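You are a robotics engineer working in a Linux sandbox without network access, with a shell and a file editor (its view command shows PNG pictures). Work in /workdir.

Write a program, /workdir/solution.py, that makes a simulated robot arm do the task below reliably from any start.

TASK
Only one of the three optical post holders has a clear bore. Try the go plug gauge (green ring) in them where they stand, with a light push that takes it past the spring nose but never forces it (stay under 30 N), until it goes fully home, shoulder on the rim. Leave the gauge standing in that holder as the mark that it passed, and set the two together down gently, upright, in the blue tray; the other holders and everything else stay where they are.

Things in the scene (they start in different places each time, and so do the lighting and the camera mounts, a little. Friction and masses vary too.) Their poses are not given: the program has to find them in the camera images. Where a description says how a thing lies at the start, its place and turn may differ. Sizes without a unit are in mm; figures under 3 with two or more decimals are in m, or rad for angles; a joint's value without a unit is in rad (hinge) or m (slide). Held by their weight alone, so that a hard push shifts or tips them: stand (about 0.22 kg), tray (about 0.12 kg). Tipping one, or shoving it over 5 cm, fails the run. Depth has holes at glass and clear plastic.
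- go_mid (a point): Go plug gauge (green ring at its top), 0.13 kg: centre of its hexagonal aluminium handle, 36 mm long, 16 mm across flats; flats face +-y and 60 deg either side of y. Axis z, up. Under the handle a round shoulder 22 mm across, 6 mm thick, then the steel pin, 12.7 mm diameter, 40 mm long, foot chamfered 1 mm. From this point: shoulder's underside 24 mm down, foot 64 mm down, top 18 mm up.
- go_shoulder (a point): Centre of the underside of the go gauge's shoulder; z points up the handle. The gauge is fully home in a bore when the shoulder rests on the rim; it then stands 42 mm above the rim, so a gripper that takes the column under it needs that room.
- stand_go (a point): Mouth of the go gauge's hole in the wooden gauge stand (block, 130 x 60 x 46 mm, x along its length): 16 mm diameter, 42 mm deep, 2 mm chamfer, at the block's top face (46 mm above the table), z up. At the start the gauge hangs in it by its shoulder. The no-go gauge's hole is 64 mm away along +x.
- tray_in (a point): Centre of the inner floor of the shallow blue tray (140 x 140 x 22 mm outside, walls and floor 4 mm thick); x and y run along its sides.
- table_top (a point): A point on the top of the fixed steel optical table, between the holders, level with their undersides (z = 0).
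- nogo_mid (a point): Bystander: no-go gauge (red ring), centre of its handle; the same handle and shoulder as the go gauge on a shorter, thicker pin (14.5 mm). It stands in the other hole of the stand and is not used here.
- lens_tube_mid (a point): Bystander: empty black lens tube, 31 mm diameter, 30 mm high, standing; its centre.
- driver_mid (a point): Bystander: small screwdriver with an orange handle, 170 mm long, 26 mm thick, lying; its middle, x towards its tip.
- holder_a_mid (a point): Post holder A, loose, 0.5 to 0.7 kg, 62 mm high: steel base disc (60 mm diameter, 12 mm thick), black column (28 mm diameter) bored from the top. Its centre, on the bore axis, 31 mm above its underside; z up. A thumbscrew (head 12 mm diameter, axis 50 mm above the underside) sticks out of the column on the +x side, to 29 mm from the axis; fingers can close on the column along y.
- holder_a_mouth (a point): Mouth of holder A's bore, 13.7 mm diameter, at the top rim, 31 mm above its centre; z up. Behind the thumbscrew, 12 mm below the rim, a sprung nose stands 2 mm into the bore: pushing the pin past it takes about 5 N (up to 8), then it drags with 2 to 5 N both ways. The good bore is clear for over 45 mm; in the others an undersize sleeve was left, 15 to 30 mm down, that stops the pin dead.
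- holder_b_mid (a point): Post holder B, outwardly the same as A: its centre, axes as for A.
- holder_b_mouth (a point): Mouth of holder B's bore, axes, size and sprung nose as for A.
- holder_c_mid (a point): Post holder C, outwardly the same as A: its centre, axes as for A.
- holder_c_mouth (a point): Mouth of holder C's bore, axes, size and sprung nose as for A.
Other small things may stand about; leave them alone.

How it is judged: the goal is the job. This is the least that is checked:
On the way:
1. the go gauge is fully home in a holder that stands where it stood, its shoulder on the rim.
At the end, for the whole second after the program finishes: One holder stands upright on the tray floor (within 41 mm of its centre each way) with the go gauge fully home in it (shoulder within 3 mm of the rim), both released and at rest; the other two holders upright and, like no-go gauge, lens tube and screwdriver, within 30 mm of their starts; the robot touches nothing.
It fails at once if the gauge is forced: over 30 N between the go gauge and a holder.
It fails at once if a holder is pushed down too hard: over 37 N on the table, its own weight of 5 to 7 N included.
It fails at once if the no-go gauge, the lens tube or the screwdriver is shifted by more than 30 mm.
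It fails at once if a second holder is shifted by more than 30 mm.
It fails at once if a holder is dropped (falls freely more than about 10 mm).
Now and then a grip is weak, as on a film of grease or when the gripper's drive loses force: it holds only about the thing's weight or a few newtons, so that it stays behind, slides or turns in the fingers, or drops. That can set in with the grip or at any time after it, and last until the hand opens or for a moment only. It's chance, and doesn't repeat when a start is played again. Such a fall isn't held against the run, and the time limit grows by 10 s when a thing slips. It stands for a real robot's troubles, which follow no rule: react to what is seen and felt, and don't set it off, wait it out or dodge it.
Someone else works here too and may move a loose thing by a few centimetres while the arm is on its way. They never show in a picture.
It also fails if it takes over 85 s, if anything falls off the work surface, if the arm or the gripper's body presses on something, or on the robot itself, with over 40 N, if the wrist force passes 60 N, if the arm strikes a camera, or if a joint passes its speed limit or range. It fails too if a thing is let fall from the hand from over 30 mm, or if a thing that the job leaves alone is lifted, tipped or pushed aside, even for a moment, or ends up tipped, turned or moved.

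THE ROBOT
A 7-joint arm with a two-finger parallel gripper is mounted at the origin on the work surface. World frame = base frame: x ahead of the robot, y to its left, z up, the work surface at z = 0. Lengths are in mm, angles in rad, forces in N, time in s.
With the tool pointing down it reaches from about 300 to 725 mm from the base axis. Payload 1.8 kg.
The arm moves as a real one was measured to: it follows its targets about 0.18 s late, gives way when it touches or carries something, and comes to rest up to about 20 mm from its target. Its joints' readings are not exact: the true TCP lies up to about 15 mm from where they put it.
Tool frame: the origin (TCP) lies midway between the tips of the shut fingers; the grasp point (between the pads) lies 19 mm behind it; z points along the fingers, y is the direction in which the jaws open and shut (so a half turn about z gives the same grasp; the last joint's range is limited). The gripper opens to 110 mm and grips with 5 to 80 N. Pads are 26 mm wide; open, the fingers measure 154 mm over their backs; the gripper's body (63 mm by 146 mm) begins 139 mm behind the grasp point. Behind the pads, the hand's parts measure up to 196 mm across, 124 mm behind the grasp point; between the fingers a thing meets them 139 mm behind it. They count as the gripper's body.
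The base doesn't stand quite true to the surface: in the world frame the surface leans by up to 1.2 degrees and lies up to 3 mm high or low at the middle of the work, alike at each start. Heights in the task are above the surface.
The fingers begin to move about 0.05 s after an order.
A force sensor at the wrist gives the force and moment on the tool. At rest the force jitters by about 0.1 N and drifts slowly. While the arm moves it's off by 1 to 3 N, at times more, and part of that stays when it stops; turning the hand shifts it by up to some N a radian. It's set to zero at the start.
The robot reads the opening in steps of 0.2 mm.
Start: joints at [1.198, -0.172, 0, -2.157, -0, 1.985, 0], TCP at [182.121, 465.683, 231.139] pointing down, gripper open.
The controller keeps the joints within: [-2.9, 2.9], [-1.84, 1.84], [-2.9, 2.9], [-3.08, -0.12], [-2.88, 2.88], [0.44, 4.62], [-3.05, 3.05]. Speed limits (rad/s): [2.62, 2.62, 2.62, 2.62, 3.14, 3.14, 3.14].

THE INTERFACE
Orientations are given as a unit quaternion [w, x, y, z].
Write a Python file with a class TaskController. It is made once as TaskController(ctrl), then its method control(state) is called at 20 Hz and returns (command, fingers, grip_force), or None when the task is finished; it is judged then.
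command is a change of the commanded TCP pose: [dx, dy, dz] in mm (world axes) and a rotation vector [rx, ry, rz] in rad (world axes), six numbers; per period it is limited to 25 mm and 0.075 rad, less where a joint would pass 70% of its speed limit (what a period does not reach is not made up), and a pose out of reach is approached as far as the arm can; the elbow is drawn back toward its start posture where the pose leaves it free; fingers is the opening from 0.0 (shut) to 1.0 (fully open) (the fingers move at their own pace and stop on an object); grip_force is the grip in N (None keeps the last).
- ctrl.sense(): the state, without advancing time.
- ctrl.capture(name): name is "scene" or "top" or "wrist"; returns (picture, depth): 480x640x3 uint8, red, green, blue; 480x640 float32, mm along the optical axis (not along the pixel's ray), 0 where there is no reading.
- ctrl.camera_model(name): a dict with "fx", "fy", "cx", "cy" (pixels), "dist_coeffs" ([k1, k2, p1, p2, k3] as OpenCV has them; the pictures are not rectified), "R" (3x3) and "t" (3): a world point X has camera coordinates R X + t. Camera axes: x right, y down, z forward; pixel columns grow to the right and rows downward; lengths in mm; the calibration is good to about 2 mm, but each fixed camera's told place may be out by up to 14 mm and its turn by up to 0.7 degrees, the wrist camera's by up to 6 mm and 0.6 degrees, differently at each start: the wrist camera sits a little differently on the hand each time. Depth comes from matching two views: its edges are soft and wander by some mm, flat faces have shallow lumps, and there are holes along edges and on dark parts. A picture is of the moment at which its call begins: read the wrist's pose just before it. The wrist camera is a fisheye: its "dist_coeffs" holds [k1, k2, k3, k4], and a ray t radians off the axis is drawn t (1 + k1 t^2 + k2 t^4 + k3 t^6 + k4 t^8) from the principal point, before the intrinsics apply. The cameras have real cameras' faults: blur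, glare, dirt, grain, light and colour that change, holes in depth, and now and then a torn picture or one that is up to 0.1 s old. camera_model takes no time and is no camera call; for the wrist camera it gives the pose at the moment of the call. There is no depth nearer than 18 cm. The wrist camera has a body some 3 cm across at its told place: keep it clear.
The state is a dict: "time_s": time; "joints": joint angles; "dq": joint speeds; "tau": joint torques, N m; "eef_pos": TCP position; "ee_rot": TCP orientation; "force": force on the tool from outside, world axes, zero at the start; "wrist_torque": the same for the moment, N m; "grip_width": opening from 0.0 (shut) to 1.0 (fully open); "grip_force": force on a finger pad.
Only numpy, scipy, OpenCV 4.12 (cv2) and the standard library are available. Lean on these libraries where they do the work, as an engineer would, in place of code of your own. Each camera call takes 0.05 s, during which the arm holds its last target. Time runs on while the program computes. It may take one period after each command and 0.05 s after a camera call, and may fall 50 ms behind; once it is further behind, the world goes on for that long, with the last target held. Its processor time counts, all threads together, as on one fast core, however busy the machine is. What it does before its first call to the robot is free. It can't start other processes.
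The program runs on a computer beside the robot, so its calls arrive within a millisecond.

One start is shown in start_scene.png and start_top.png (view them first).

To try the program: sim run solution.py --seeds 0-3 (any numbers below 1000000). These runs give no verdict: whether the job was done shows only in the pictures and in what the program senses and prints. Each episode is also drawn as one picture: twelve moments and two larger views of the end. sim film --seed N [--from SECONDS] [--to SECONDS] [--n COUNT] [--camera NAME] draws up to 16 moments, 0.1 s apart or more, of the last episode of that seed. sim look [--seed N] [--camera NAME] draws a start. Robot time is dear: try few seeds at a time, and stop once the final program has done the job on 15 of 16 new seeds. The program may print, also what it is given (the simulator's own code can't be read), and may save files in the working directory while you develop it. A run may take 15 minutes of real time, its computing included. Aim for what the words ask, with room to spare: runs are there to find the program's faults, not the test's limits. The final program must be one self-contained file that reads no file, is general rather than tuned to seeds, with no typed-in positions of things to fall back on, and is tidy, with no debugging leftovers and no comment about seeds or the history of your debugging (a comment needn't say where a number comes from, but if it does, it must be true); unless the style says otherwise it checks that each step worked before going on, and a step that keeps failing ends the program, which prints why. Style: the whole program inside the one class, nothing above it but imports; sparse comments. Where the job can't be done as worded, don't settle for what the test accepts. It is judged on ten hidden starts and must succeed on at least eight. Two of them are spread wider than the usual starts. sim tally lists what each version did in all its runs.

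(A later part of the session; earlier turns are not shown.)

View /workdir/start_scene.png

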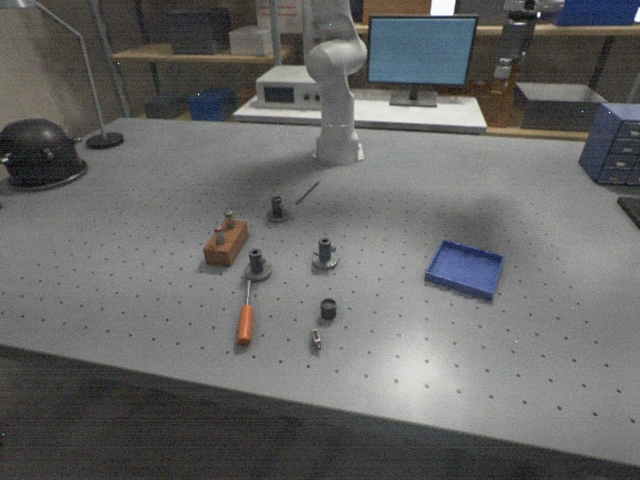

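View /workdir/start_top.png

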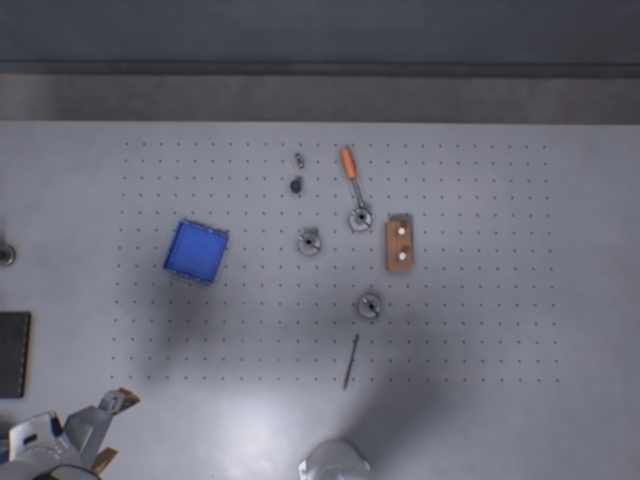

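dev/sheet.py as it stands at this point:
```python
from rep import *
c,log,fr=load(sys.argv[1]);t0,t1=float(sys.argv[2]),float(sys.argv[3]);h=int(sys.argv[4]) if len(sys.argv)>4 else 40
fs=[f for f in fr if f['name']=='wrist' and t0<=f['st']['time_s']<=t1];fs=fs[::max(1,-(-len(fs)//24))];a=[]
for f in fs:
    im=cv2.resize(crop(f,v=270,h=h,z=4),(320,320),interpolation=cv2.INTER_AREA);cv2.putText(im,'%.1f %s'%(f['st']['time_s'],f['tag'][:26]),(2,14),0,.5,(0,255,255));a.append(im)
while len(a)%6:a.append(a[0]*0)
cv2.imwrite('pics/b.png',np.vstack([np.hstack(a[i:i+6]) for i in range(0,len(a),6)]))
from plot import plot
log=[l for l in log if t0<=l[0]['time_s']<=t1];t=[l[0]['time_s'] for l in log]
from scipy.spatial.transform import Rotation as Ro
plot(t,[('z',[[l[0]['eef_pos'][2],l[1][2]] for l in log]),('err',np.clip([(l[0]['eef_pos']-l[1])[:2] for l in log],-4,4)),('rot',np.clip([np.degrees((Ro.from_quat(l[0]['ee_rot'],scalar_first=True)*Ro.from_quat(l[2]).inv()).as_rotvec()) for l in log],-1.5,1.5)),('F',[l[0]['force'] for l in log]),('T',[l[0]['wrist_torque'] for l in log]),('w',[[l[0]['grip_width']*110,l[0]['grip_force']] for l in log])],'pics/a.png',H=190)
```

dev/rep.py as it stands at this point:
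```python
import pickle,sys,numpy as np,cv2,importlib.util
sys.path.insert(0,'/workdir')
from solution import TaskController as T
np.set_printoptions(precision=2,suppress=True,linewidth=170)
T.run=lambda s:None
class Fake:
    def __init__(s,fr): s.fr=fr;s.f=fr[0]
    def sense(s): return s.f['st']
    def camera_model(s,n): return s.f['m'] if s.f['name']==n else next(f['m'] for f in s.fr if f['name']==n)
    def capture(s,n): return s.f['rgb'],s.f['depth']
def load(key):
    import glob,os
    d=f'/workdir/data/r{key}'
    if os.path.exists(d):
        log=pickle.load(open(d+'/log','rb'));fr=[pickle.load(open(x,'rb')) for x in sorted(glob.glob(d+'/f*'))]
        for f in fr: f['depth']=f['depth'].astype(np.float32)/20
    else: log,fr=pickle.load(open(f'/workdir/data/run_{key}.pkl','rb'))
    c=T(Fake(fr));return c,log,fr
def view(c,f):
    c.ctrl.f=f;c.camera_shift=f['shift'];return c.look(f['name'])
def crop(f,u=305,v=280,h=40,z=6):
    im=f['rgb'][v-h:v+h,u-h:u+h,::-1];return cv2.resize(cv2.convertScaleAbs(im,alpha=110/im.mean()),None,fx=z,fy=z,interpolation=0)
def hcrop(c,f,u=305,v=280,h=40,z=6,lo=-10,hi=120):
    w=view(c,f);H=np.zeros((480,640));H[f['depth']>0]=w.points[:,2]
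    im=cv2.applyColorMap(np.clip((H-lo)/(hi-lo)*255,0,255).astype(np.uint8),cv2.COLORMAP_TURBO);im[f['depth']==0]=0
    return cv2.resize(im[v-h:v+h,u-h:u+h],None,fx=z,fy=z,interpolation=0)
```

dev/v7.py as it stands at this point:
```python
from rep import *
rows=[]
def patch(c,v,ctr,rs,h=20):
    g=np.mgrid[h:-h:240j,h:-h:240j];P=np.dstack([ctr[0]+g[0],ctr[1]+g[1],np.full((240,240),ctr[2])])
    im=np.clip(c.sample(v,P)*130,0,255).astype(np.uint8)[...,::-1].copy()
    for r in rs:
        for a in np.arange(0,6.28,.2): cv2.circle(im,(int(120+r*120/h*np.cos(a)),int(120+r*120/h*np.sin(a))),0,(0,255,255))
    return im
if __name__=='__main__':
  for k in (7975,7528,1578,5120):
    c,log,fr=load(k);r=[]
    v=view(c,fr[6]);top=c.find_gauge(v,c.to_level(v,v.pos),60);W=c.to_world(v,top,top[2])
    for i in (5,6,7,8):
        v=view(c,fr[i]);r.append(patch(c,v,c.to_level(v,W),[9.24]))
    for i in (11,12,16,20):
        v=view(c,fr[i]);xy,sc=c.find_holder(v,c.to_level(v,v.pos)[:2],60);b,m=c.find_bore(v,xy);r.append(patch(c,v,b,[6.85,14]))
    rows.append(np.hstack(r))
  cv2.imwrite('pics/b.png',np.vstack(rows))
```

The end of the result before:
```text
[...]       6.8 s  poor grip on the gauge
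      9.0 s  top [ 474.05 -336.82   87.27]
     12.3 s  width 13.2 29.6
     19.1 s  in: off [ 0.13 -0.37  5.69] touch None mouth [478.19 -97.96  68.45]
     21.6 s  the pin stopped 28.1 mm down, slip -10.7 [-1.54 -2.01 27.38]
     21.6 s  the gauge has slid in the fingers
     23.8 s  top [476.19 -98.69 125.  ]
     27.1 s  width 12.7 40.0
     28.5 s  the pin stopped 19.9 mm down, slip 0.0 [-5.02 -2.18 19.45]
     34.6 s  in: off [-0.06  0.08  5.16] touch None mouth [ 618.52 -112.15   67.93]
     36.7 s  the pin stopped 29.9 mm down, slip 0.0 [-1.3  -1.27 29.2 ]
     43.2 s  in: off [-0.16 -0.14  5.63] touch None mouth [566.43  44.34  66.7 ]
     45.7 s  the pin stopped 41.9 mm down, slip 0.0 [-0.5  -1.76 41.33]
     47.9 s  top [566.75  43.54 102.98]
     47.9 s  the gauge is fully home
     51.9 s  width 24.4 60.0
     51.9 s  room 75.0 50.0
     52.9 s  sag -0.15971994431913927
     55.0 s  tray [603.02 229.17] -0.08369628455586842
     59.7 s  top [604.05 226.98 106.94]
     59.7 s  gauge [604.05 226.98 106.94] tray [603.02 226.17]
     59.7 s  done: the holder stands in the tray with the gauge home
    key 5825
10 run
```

```bash
cd /workdir; for s in 6 10 12 14; do sed -n "/^seed $s: /,/key/p" out.txt | grep -E "seed|foot|held|shift"; done; python3 dev/sheet.py 4147 22 27.5; cp pics/a.png pics/c.png;  python3 dev/sheet.py 2562 20 34; cp pics/b.png pics/d.png; python3 dev/sheet.py 2952 17 27
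```

View /workdir/pics/c.png

View /workdir/pics/d.png

View /workdir/pics/a.png

```text
seed 6: ran (52.23 s, 0.78 s of it while the program computed)
      0.3 s  shift [ 1.5  -1.95  2.  ]
      6.0 s  held namespace(top=np.float64(-32.66030099544115), axis=array([0., 0., 1.]), slip=0.0, evidence=0.0, ring=np.float64(-1.8000000000000236)) width 13.438914027149321
      9.2 s  foot [-1.36  0.   49.34] slip 0.0 moved 10.7 green 0.079 edge 0.35
     10.6 s  foot [-1.36  0.   49.34] slip 0.0 moved 0.6 green 0.079 edge 0.44
     17.3 s  foot [-1.36  0.   49.34] slip 0.0 moved 8.4 green 0.087 edge 0.27
     18.5 s  foot [-1.36  0.3  49.34] slip 0.0 moved 0.5 green 0.072 edge 0.18
     29.9 s  foot [-1.16  0.   49.34] slip 0.0 moved 10.2 green 0.091 edge 0.25
     31.3 s  foot [-1.36  0.   49.34] slip 0.0 moved 2.8 green 0.085 edge 0.15
seed 10: ran (42.4 s, 0.55 s of it while the program computed)
      0.3 s  shift [ 3.57  3.37 -2.3 ]
      7.0 s  held namespace(top=np.float64(-33.76284413800013), axis=array([ 0., -0.,  1.]), slip=0.0, evidence=0.0, ring=np.float64(-0.7499999999999694)) width 13.687782805429865
     10.4 s  foot [-0.58 -0.3  48.24] slip 0.0 moved 7.8 green 0.124 edge 0.56
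     11.6 s  foot [-0.58 -0.3  48.24] slip 0.0 moved 0.3 green 0.123 edge 0.49
     18.1 s  foot [-0.58 -0.3  48.24] slip 0.0 moved 7.3 green 0.125 edge 0.59
     19.3 s  foot [-0.58 -0.3  48.24] slip 0.0 moved 0.3 green 0.117 edge 0.55
seed 12: ran (42.3 s, 0.4 s of it while the program computed)
      0.3 s  shift [-1.31  0.26  2.81]
      7.8 s  held namespace(top=np.float64(-33.386773959104126), axis=array([ 0.01, -0.  ,  1.  ]), slip=0.0, evidence=0.0, ring=np.float64(0.44999999999996354)) width 13.687782805429865
     11.3 s  foot [ 0.72 -0.3  48.61] slip 0.0 moved 10.5 green 0.176 edge 0.41
     12.7 s  foot [ 0.52 -0.6  48.61] slip 0.0 moved 0.3 green 0.173 edge 0.58
     19.5 s  foot [ 1.32 -0.3  45.85] slip -2.8 moved 9.3 green 0.209 edge 0.40
     20.8 s  foot [ 1.32 -0.3  45.85] slip -2.8 moved 0.5 green 0.233 edge 0.40
seed 14: ran (61.18 s, 0.42 s of it while the program computed)
      0.3 s  shift [ 2.42 -2.    1.73]
     12.3 s  held namespace(top=np.float64(-32.283296252086664), axis=array([ 0., -0.,  1.]), slip=0.0, evidence=0.0, ring=np.float64(-1.3500000000000025)) width 13.190045248868778
     15.9 s  foot [-1.28 -0.6  49.72] slip 0.0 moved 12.4 green 0.157 edge 0.38
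     17.0 s  foot [-1.28 -0.6  49.72] slip 0.0 moved 0.5 green 0.152 edge 0.36
     27.1 s  held namespace(top=np.float64(-32.23908062598521), axis=array([ 0., -0.,  1.]), slip=0.0, evidence=0.0, ring=np.float64(-1.3499999999999728)) width 12.692307692307693
     31.3 s  foot [-0.62 -0.6  49.76] slip 0.0 moved 4.7 green 0.153 edge 0.43
     32.5 s  foot [-0.62 -0.6  49.76] slip 0.0 moved 0.6 green 0.146 edge 0.44
     39.8 s  foot [-0.62 -0.6  49.76] slip 0.0 moved 16.8 green 0.142 edge 0.37
     40.9 s  foot [-0.82 -0.6  49.76] slip 0.0 moved 0.3 green 0.130 edge 0.29
```

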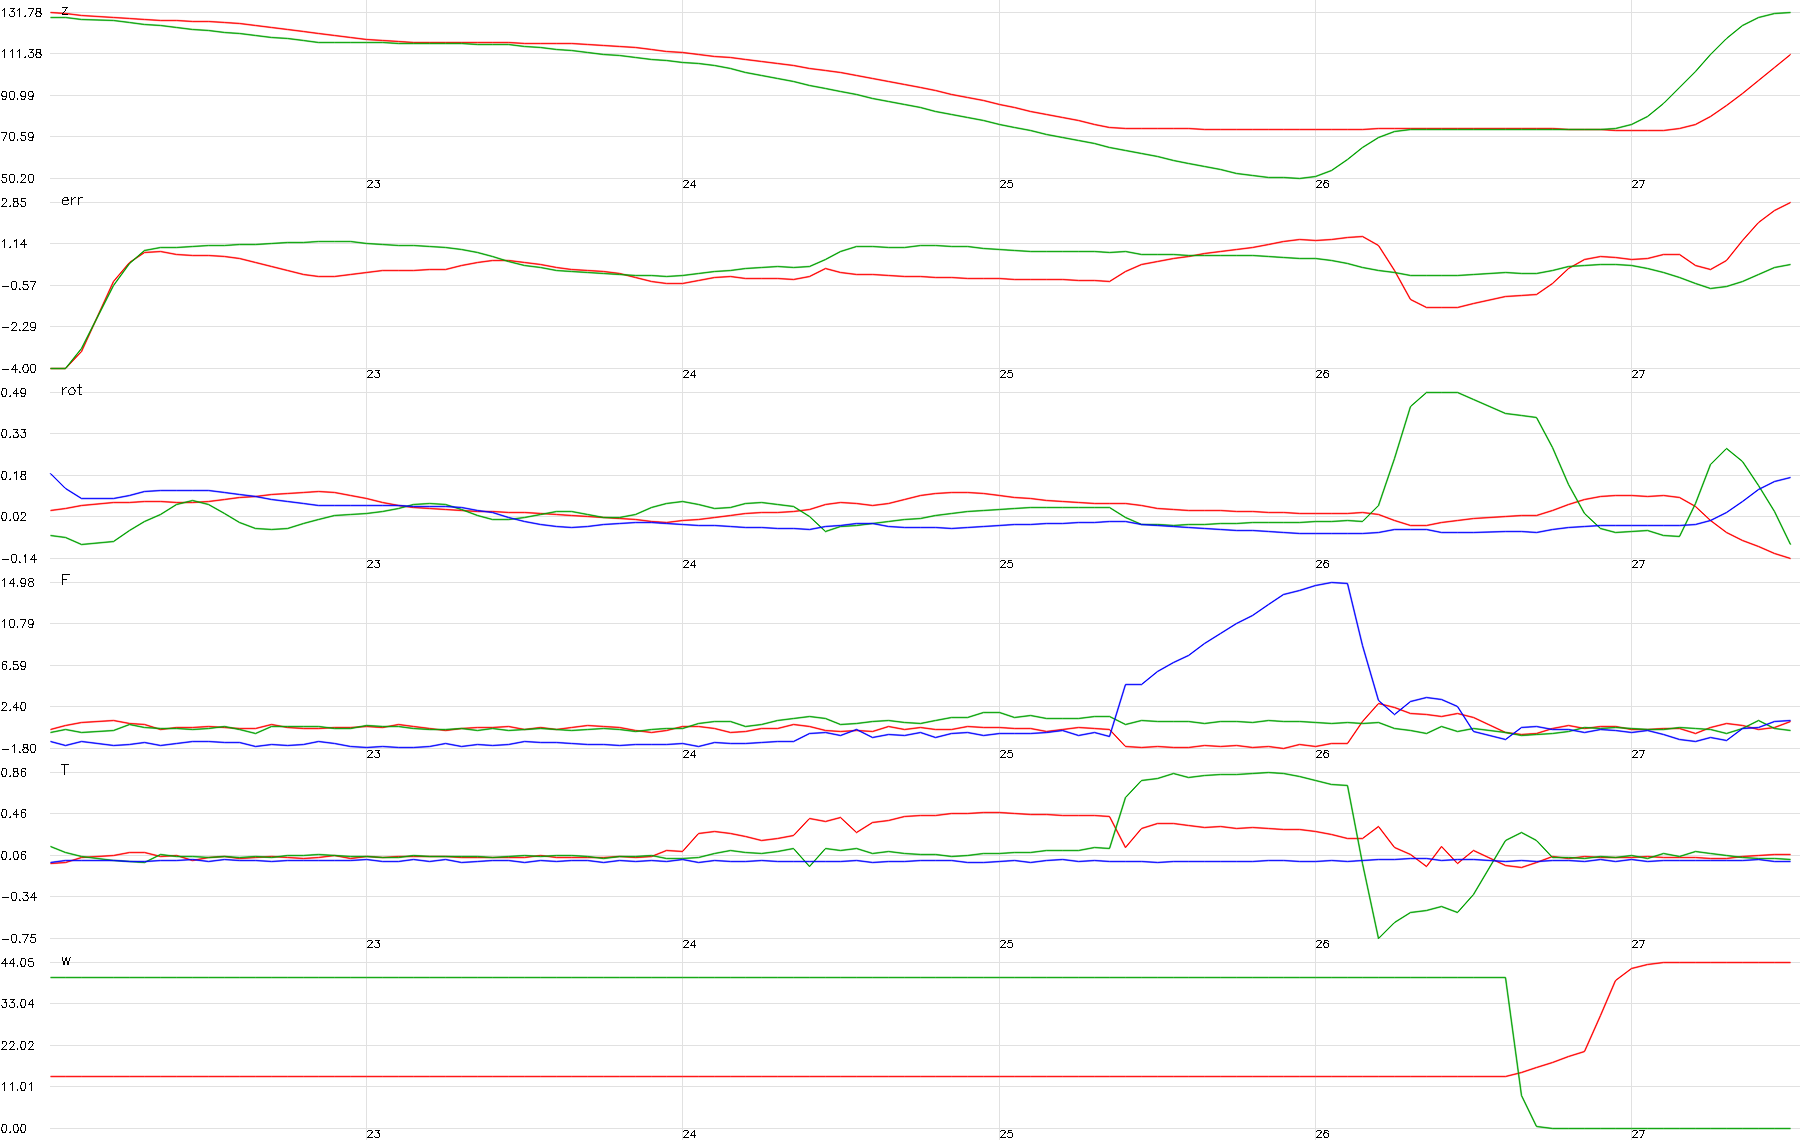

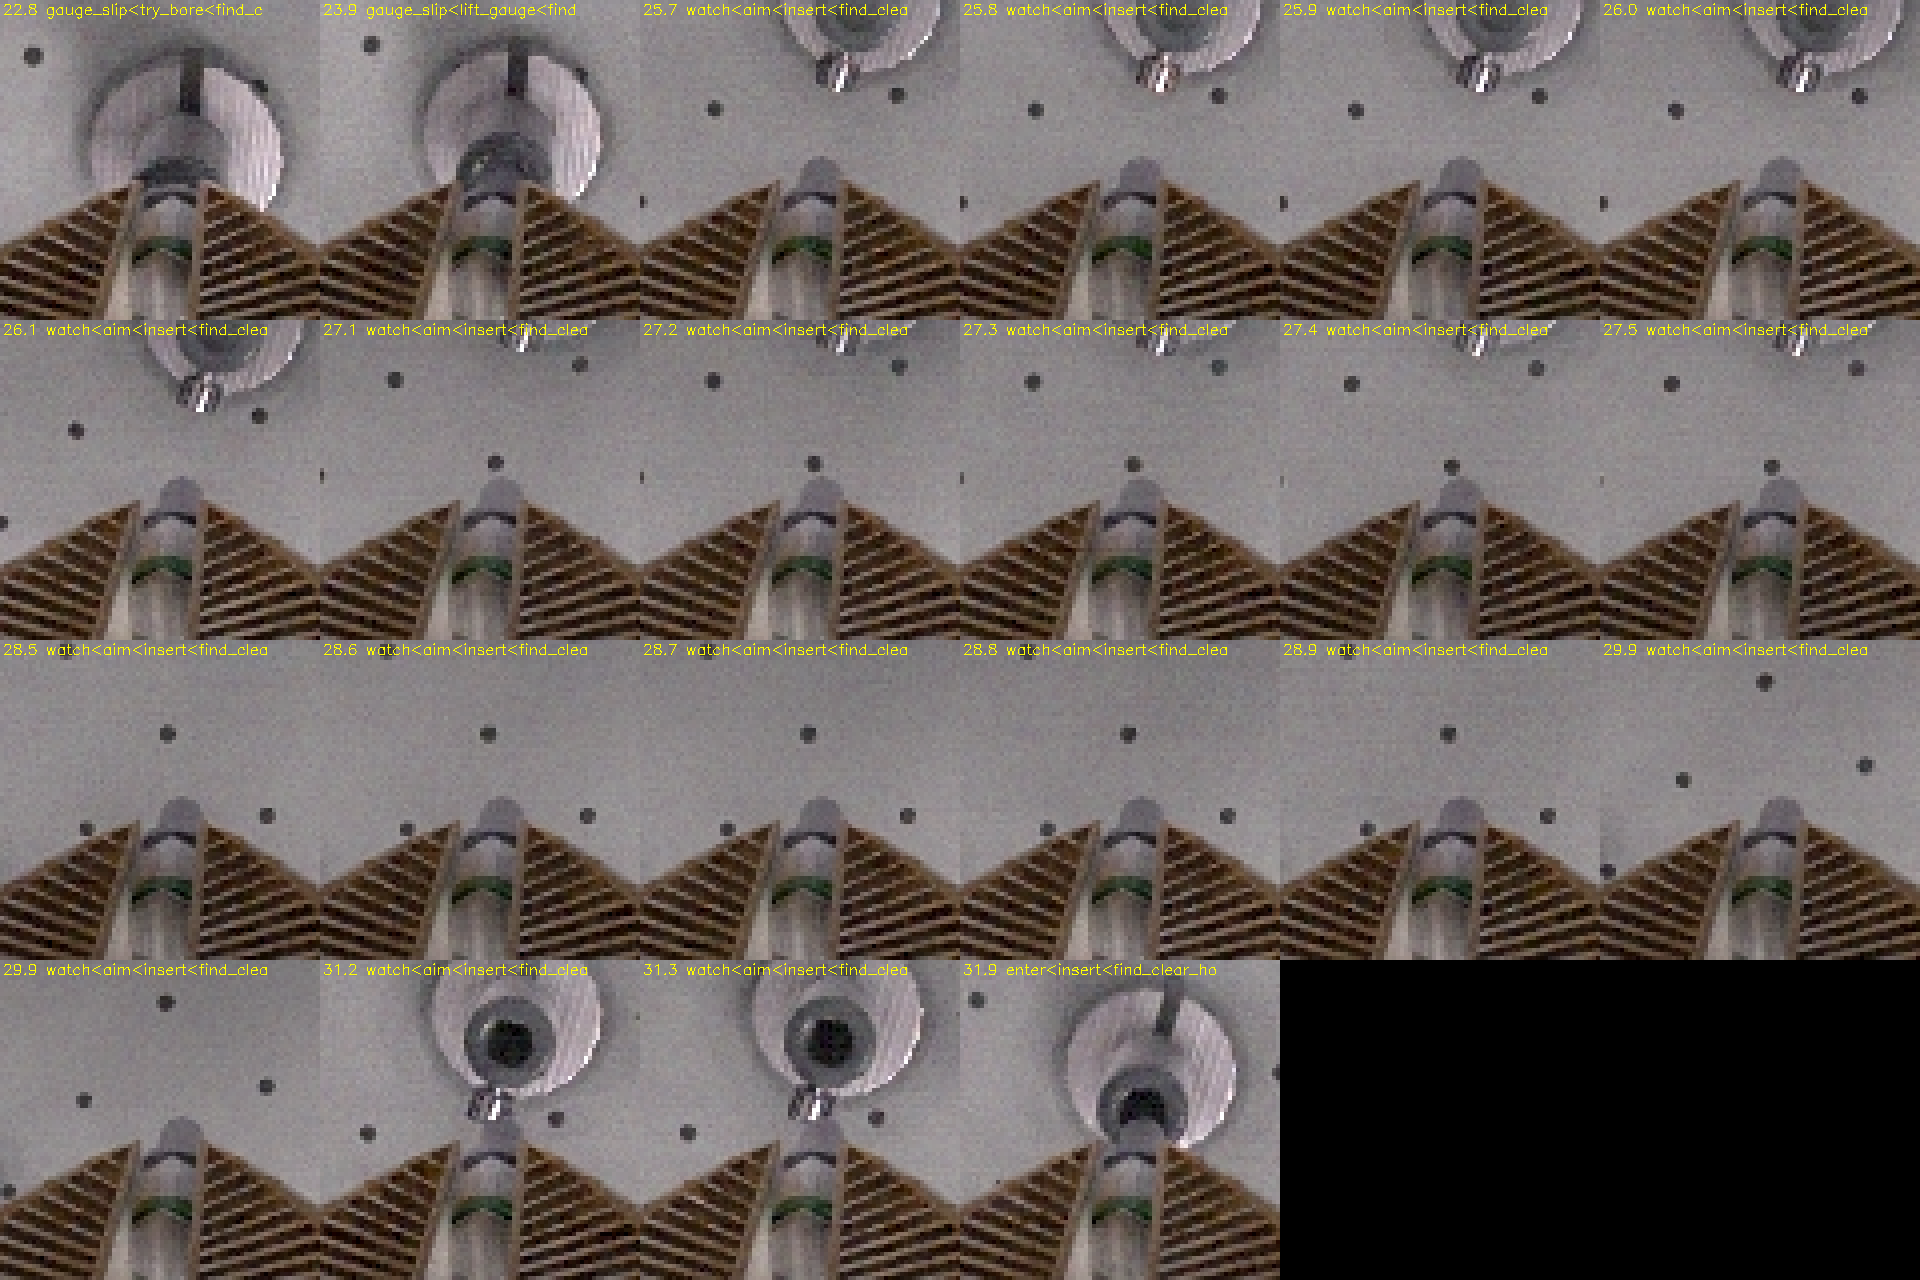

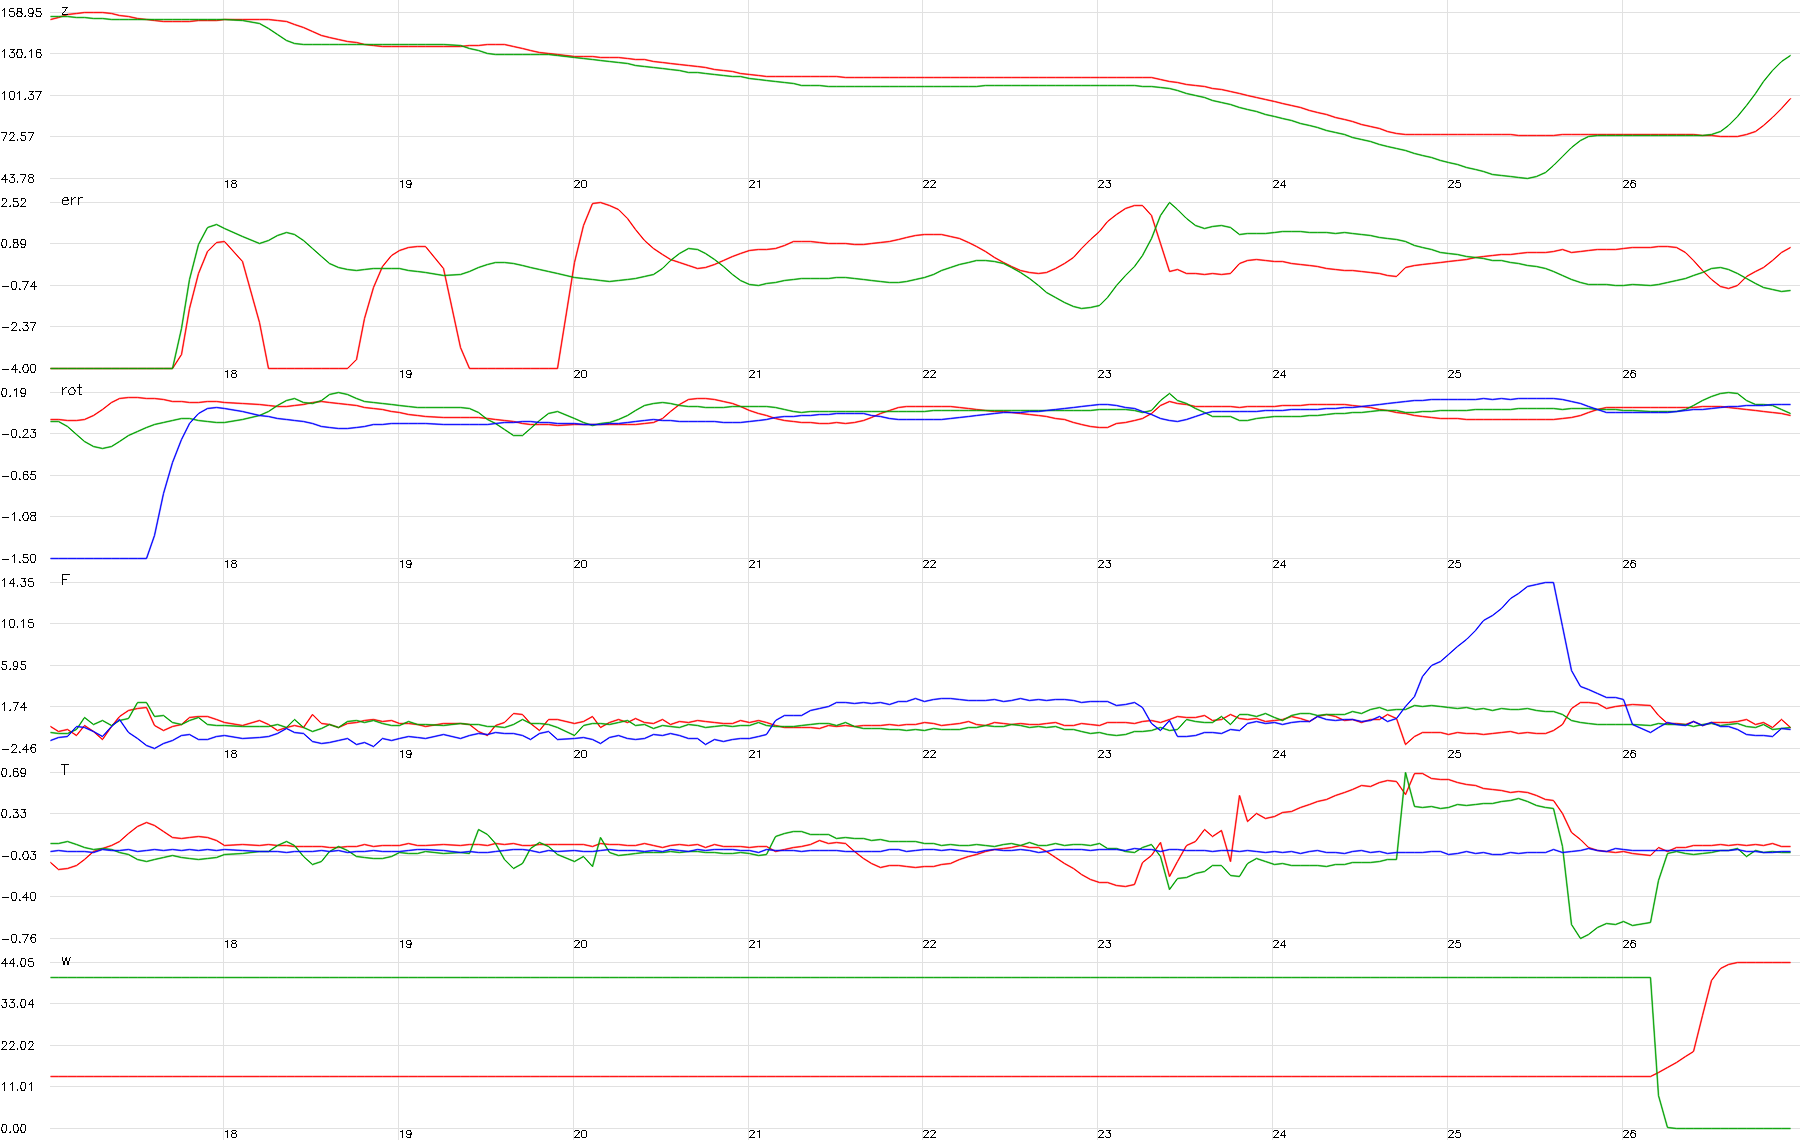

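```bash
cd /workdir; cat > dev/v9.py <<'E'
from rep import *
from v7 import patch
import glob
c,log,fr=load(2562);a=[]
old=T.vote
def vote(*k):
    r=old(*k);global sc;sc=r[1];return r
T.vote=staticmethod(vote)
oldf=T.fit_circle
def fc(*k):
    r=oldf(*k);global me,ce;ce,me=r;return r
T.fit_circle=fc
for f in fr:
    if 'aim' in f['tag'] and f['st']['time_s']>25:
        v=view(c,f);r=c.find_mouth(v,np.array([519.,-31]));print('%.1f'%f['st']['time_s'],sc,ce,round(me,2));a.append(patch(c,v,ce,[6.85,14]))
a+=[a[0]*0]*8
cv2.imwrite('pics/b.png',np.vstack([np.hstack(a[:8]),np.hstack(a[8:16]),np.hstack(a[16:24])]))
for d in sorted(glob.glob('data/r[0-9]*')):
    c,log,fr=load(d[6:]);o=[];o2=[]
    for f in fr:
        if 'aim' in f['tag'] or 'enter' in f['tag']:
            v=view(c,f);c.find_mouth(v,(v.tcp+v.tool[:,0]*25)[:2]);(o if 'aim' in f['tag'] else o2).append((sc,me))
    print(d,np.min(o,0),np.median(o,0),np.min(o2,0))
E
python3 dev/v9.py
```

View /workdir/pics/b.png

```text
25.7 1143.0 [520.7 -33.   62. ] 0.19
25.8 1159.0 [521.15 -33.    62.  ] 0.18
25.9 1160.0 [521.15 -32.85  62.  ] 0.19
26.0 1140.0 [521.3 -33.   62. ] 0.19
26.1 1142.0 [521.15 -32.85  62.  ] 0.21
27.1 1116.0 [521.4  -32.55  62.  ] 0.07
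27.2 1138.0 [521.25 -31.95  62.  ] 0.08
27.3 1130.0 [521.25 -33.55  62.  ] 0.07
27.4 1105.0 [521.15 -32.7   62.  ] 0.07
27.5 1123.0 [521.75 -32.85  62.  ] 0.06
28.5 1065.0 [522.3 -33.6  62. ] 0.13
28.6 1072.0 [522.15 -32.85  62.  ] 0.13
28.7 1059.0 [522.45 -33.15  62.  ] 0.12
28.8 1079.0 [522.3 -33.   62. ] 0.14
28.9 1088.0 [522.45 -33.15  62.  ] 0.12
29.9 1070.0 [522.45 -32.15  62.  ] 0.52
29.9 1083.0 [522.7  -32.45  62.  ] 0.54
31.2 1237.0 [519.85 -32.85  62.  ] 0.67
31.3 1218.0 [520.15 -33.15  62.  ] 0.66
data/r1578 [1017.      0.56] [1097.5     0.63] [960.     0.45]
data/r1613 [1013.      0.76] [1116.5     0.84] [1052.      0.58]
data/r1714 [1049.      0.76] [1142.5     0.77] [1052.      0.52]
data/r1728 [1110.      0.89] [1185.5     0.92] [1104.      0.66]
data/r2562 [-320.      0.06] [1131.      0.19] [1080.      0.44]
data/r2952 [1119.      0.88] [1181.     0.9] [1082.      0.65]
data/r4147 [1156.      0.76] [1261.5     0.79] [1086.      0.49]
data/r5120 [1044.      0.92] [1137.5     0.93] [1097.      0.76]
data/r5630 [978.     0.62] [1032.     0.7] [957.     0.66]
data/r5825 [1004.      0.65] [1146.      0.75] [1006.      0.55]
data/r7528 [1001.      0.91] [1009.5     0.91] [941.     0.68]
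data/r8029 [919.     0.88] [1044.      0.92] [877.     0.68]
data/r8089 [1084.      0.63] [1109.5     0.64] [962.     0.36]
data/r8148 [1082.      0.75] [1148.      0.82] [1062.     0.6]
```

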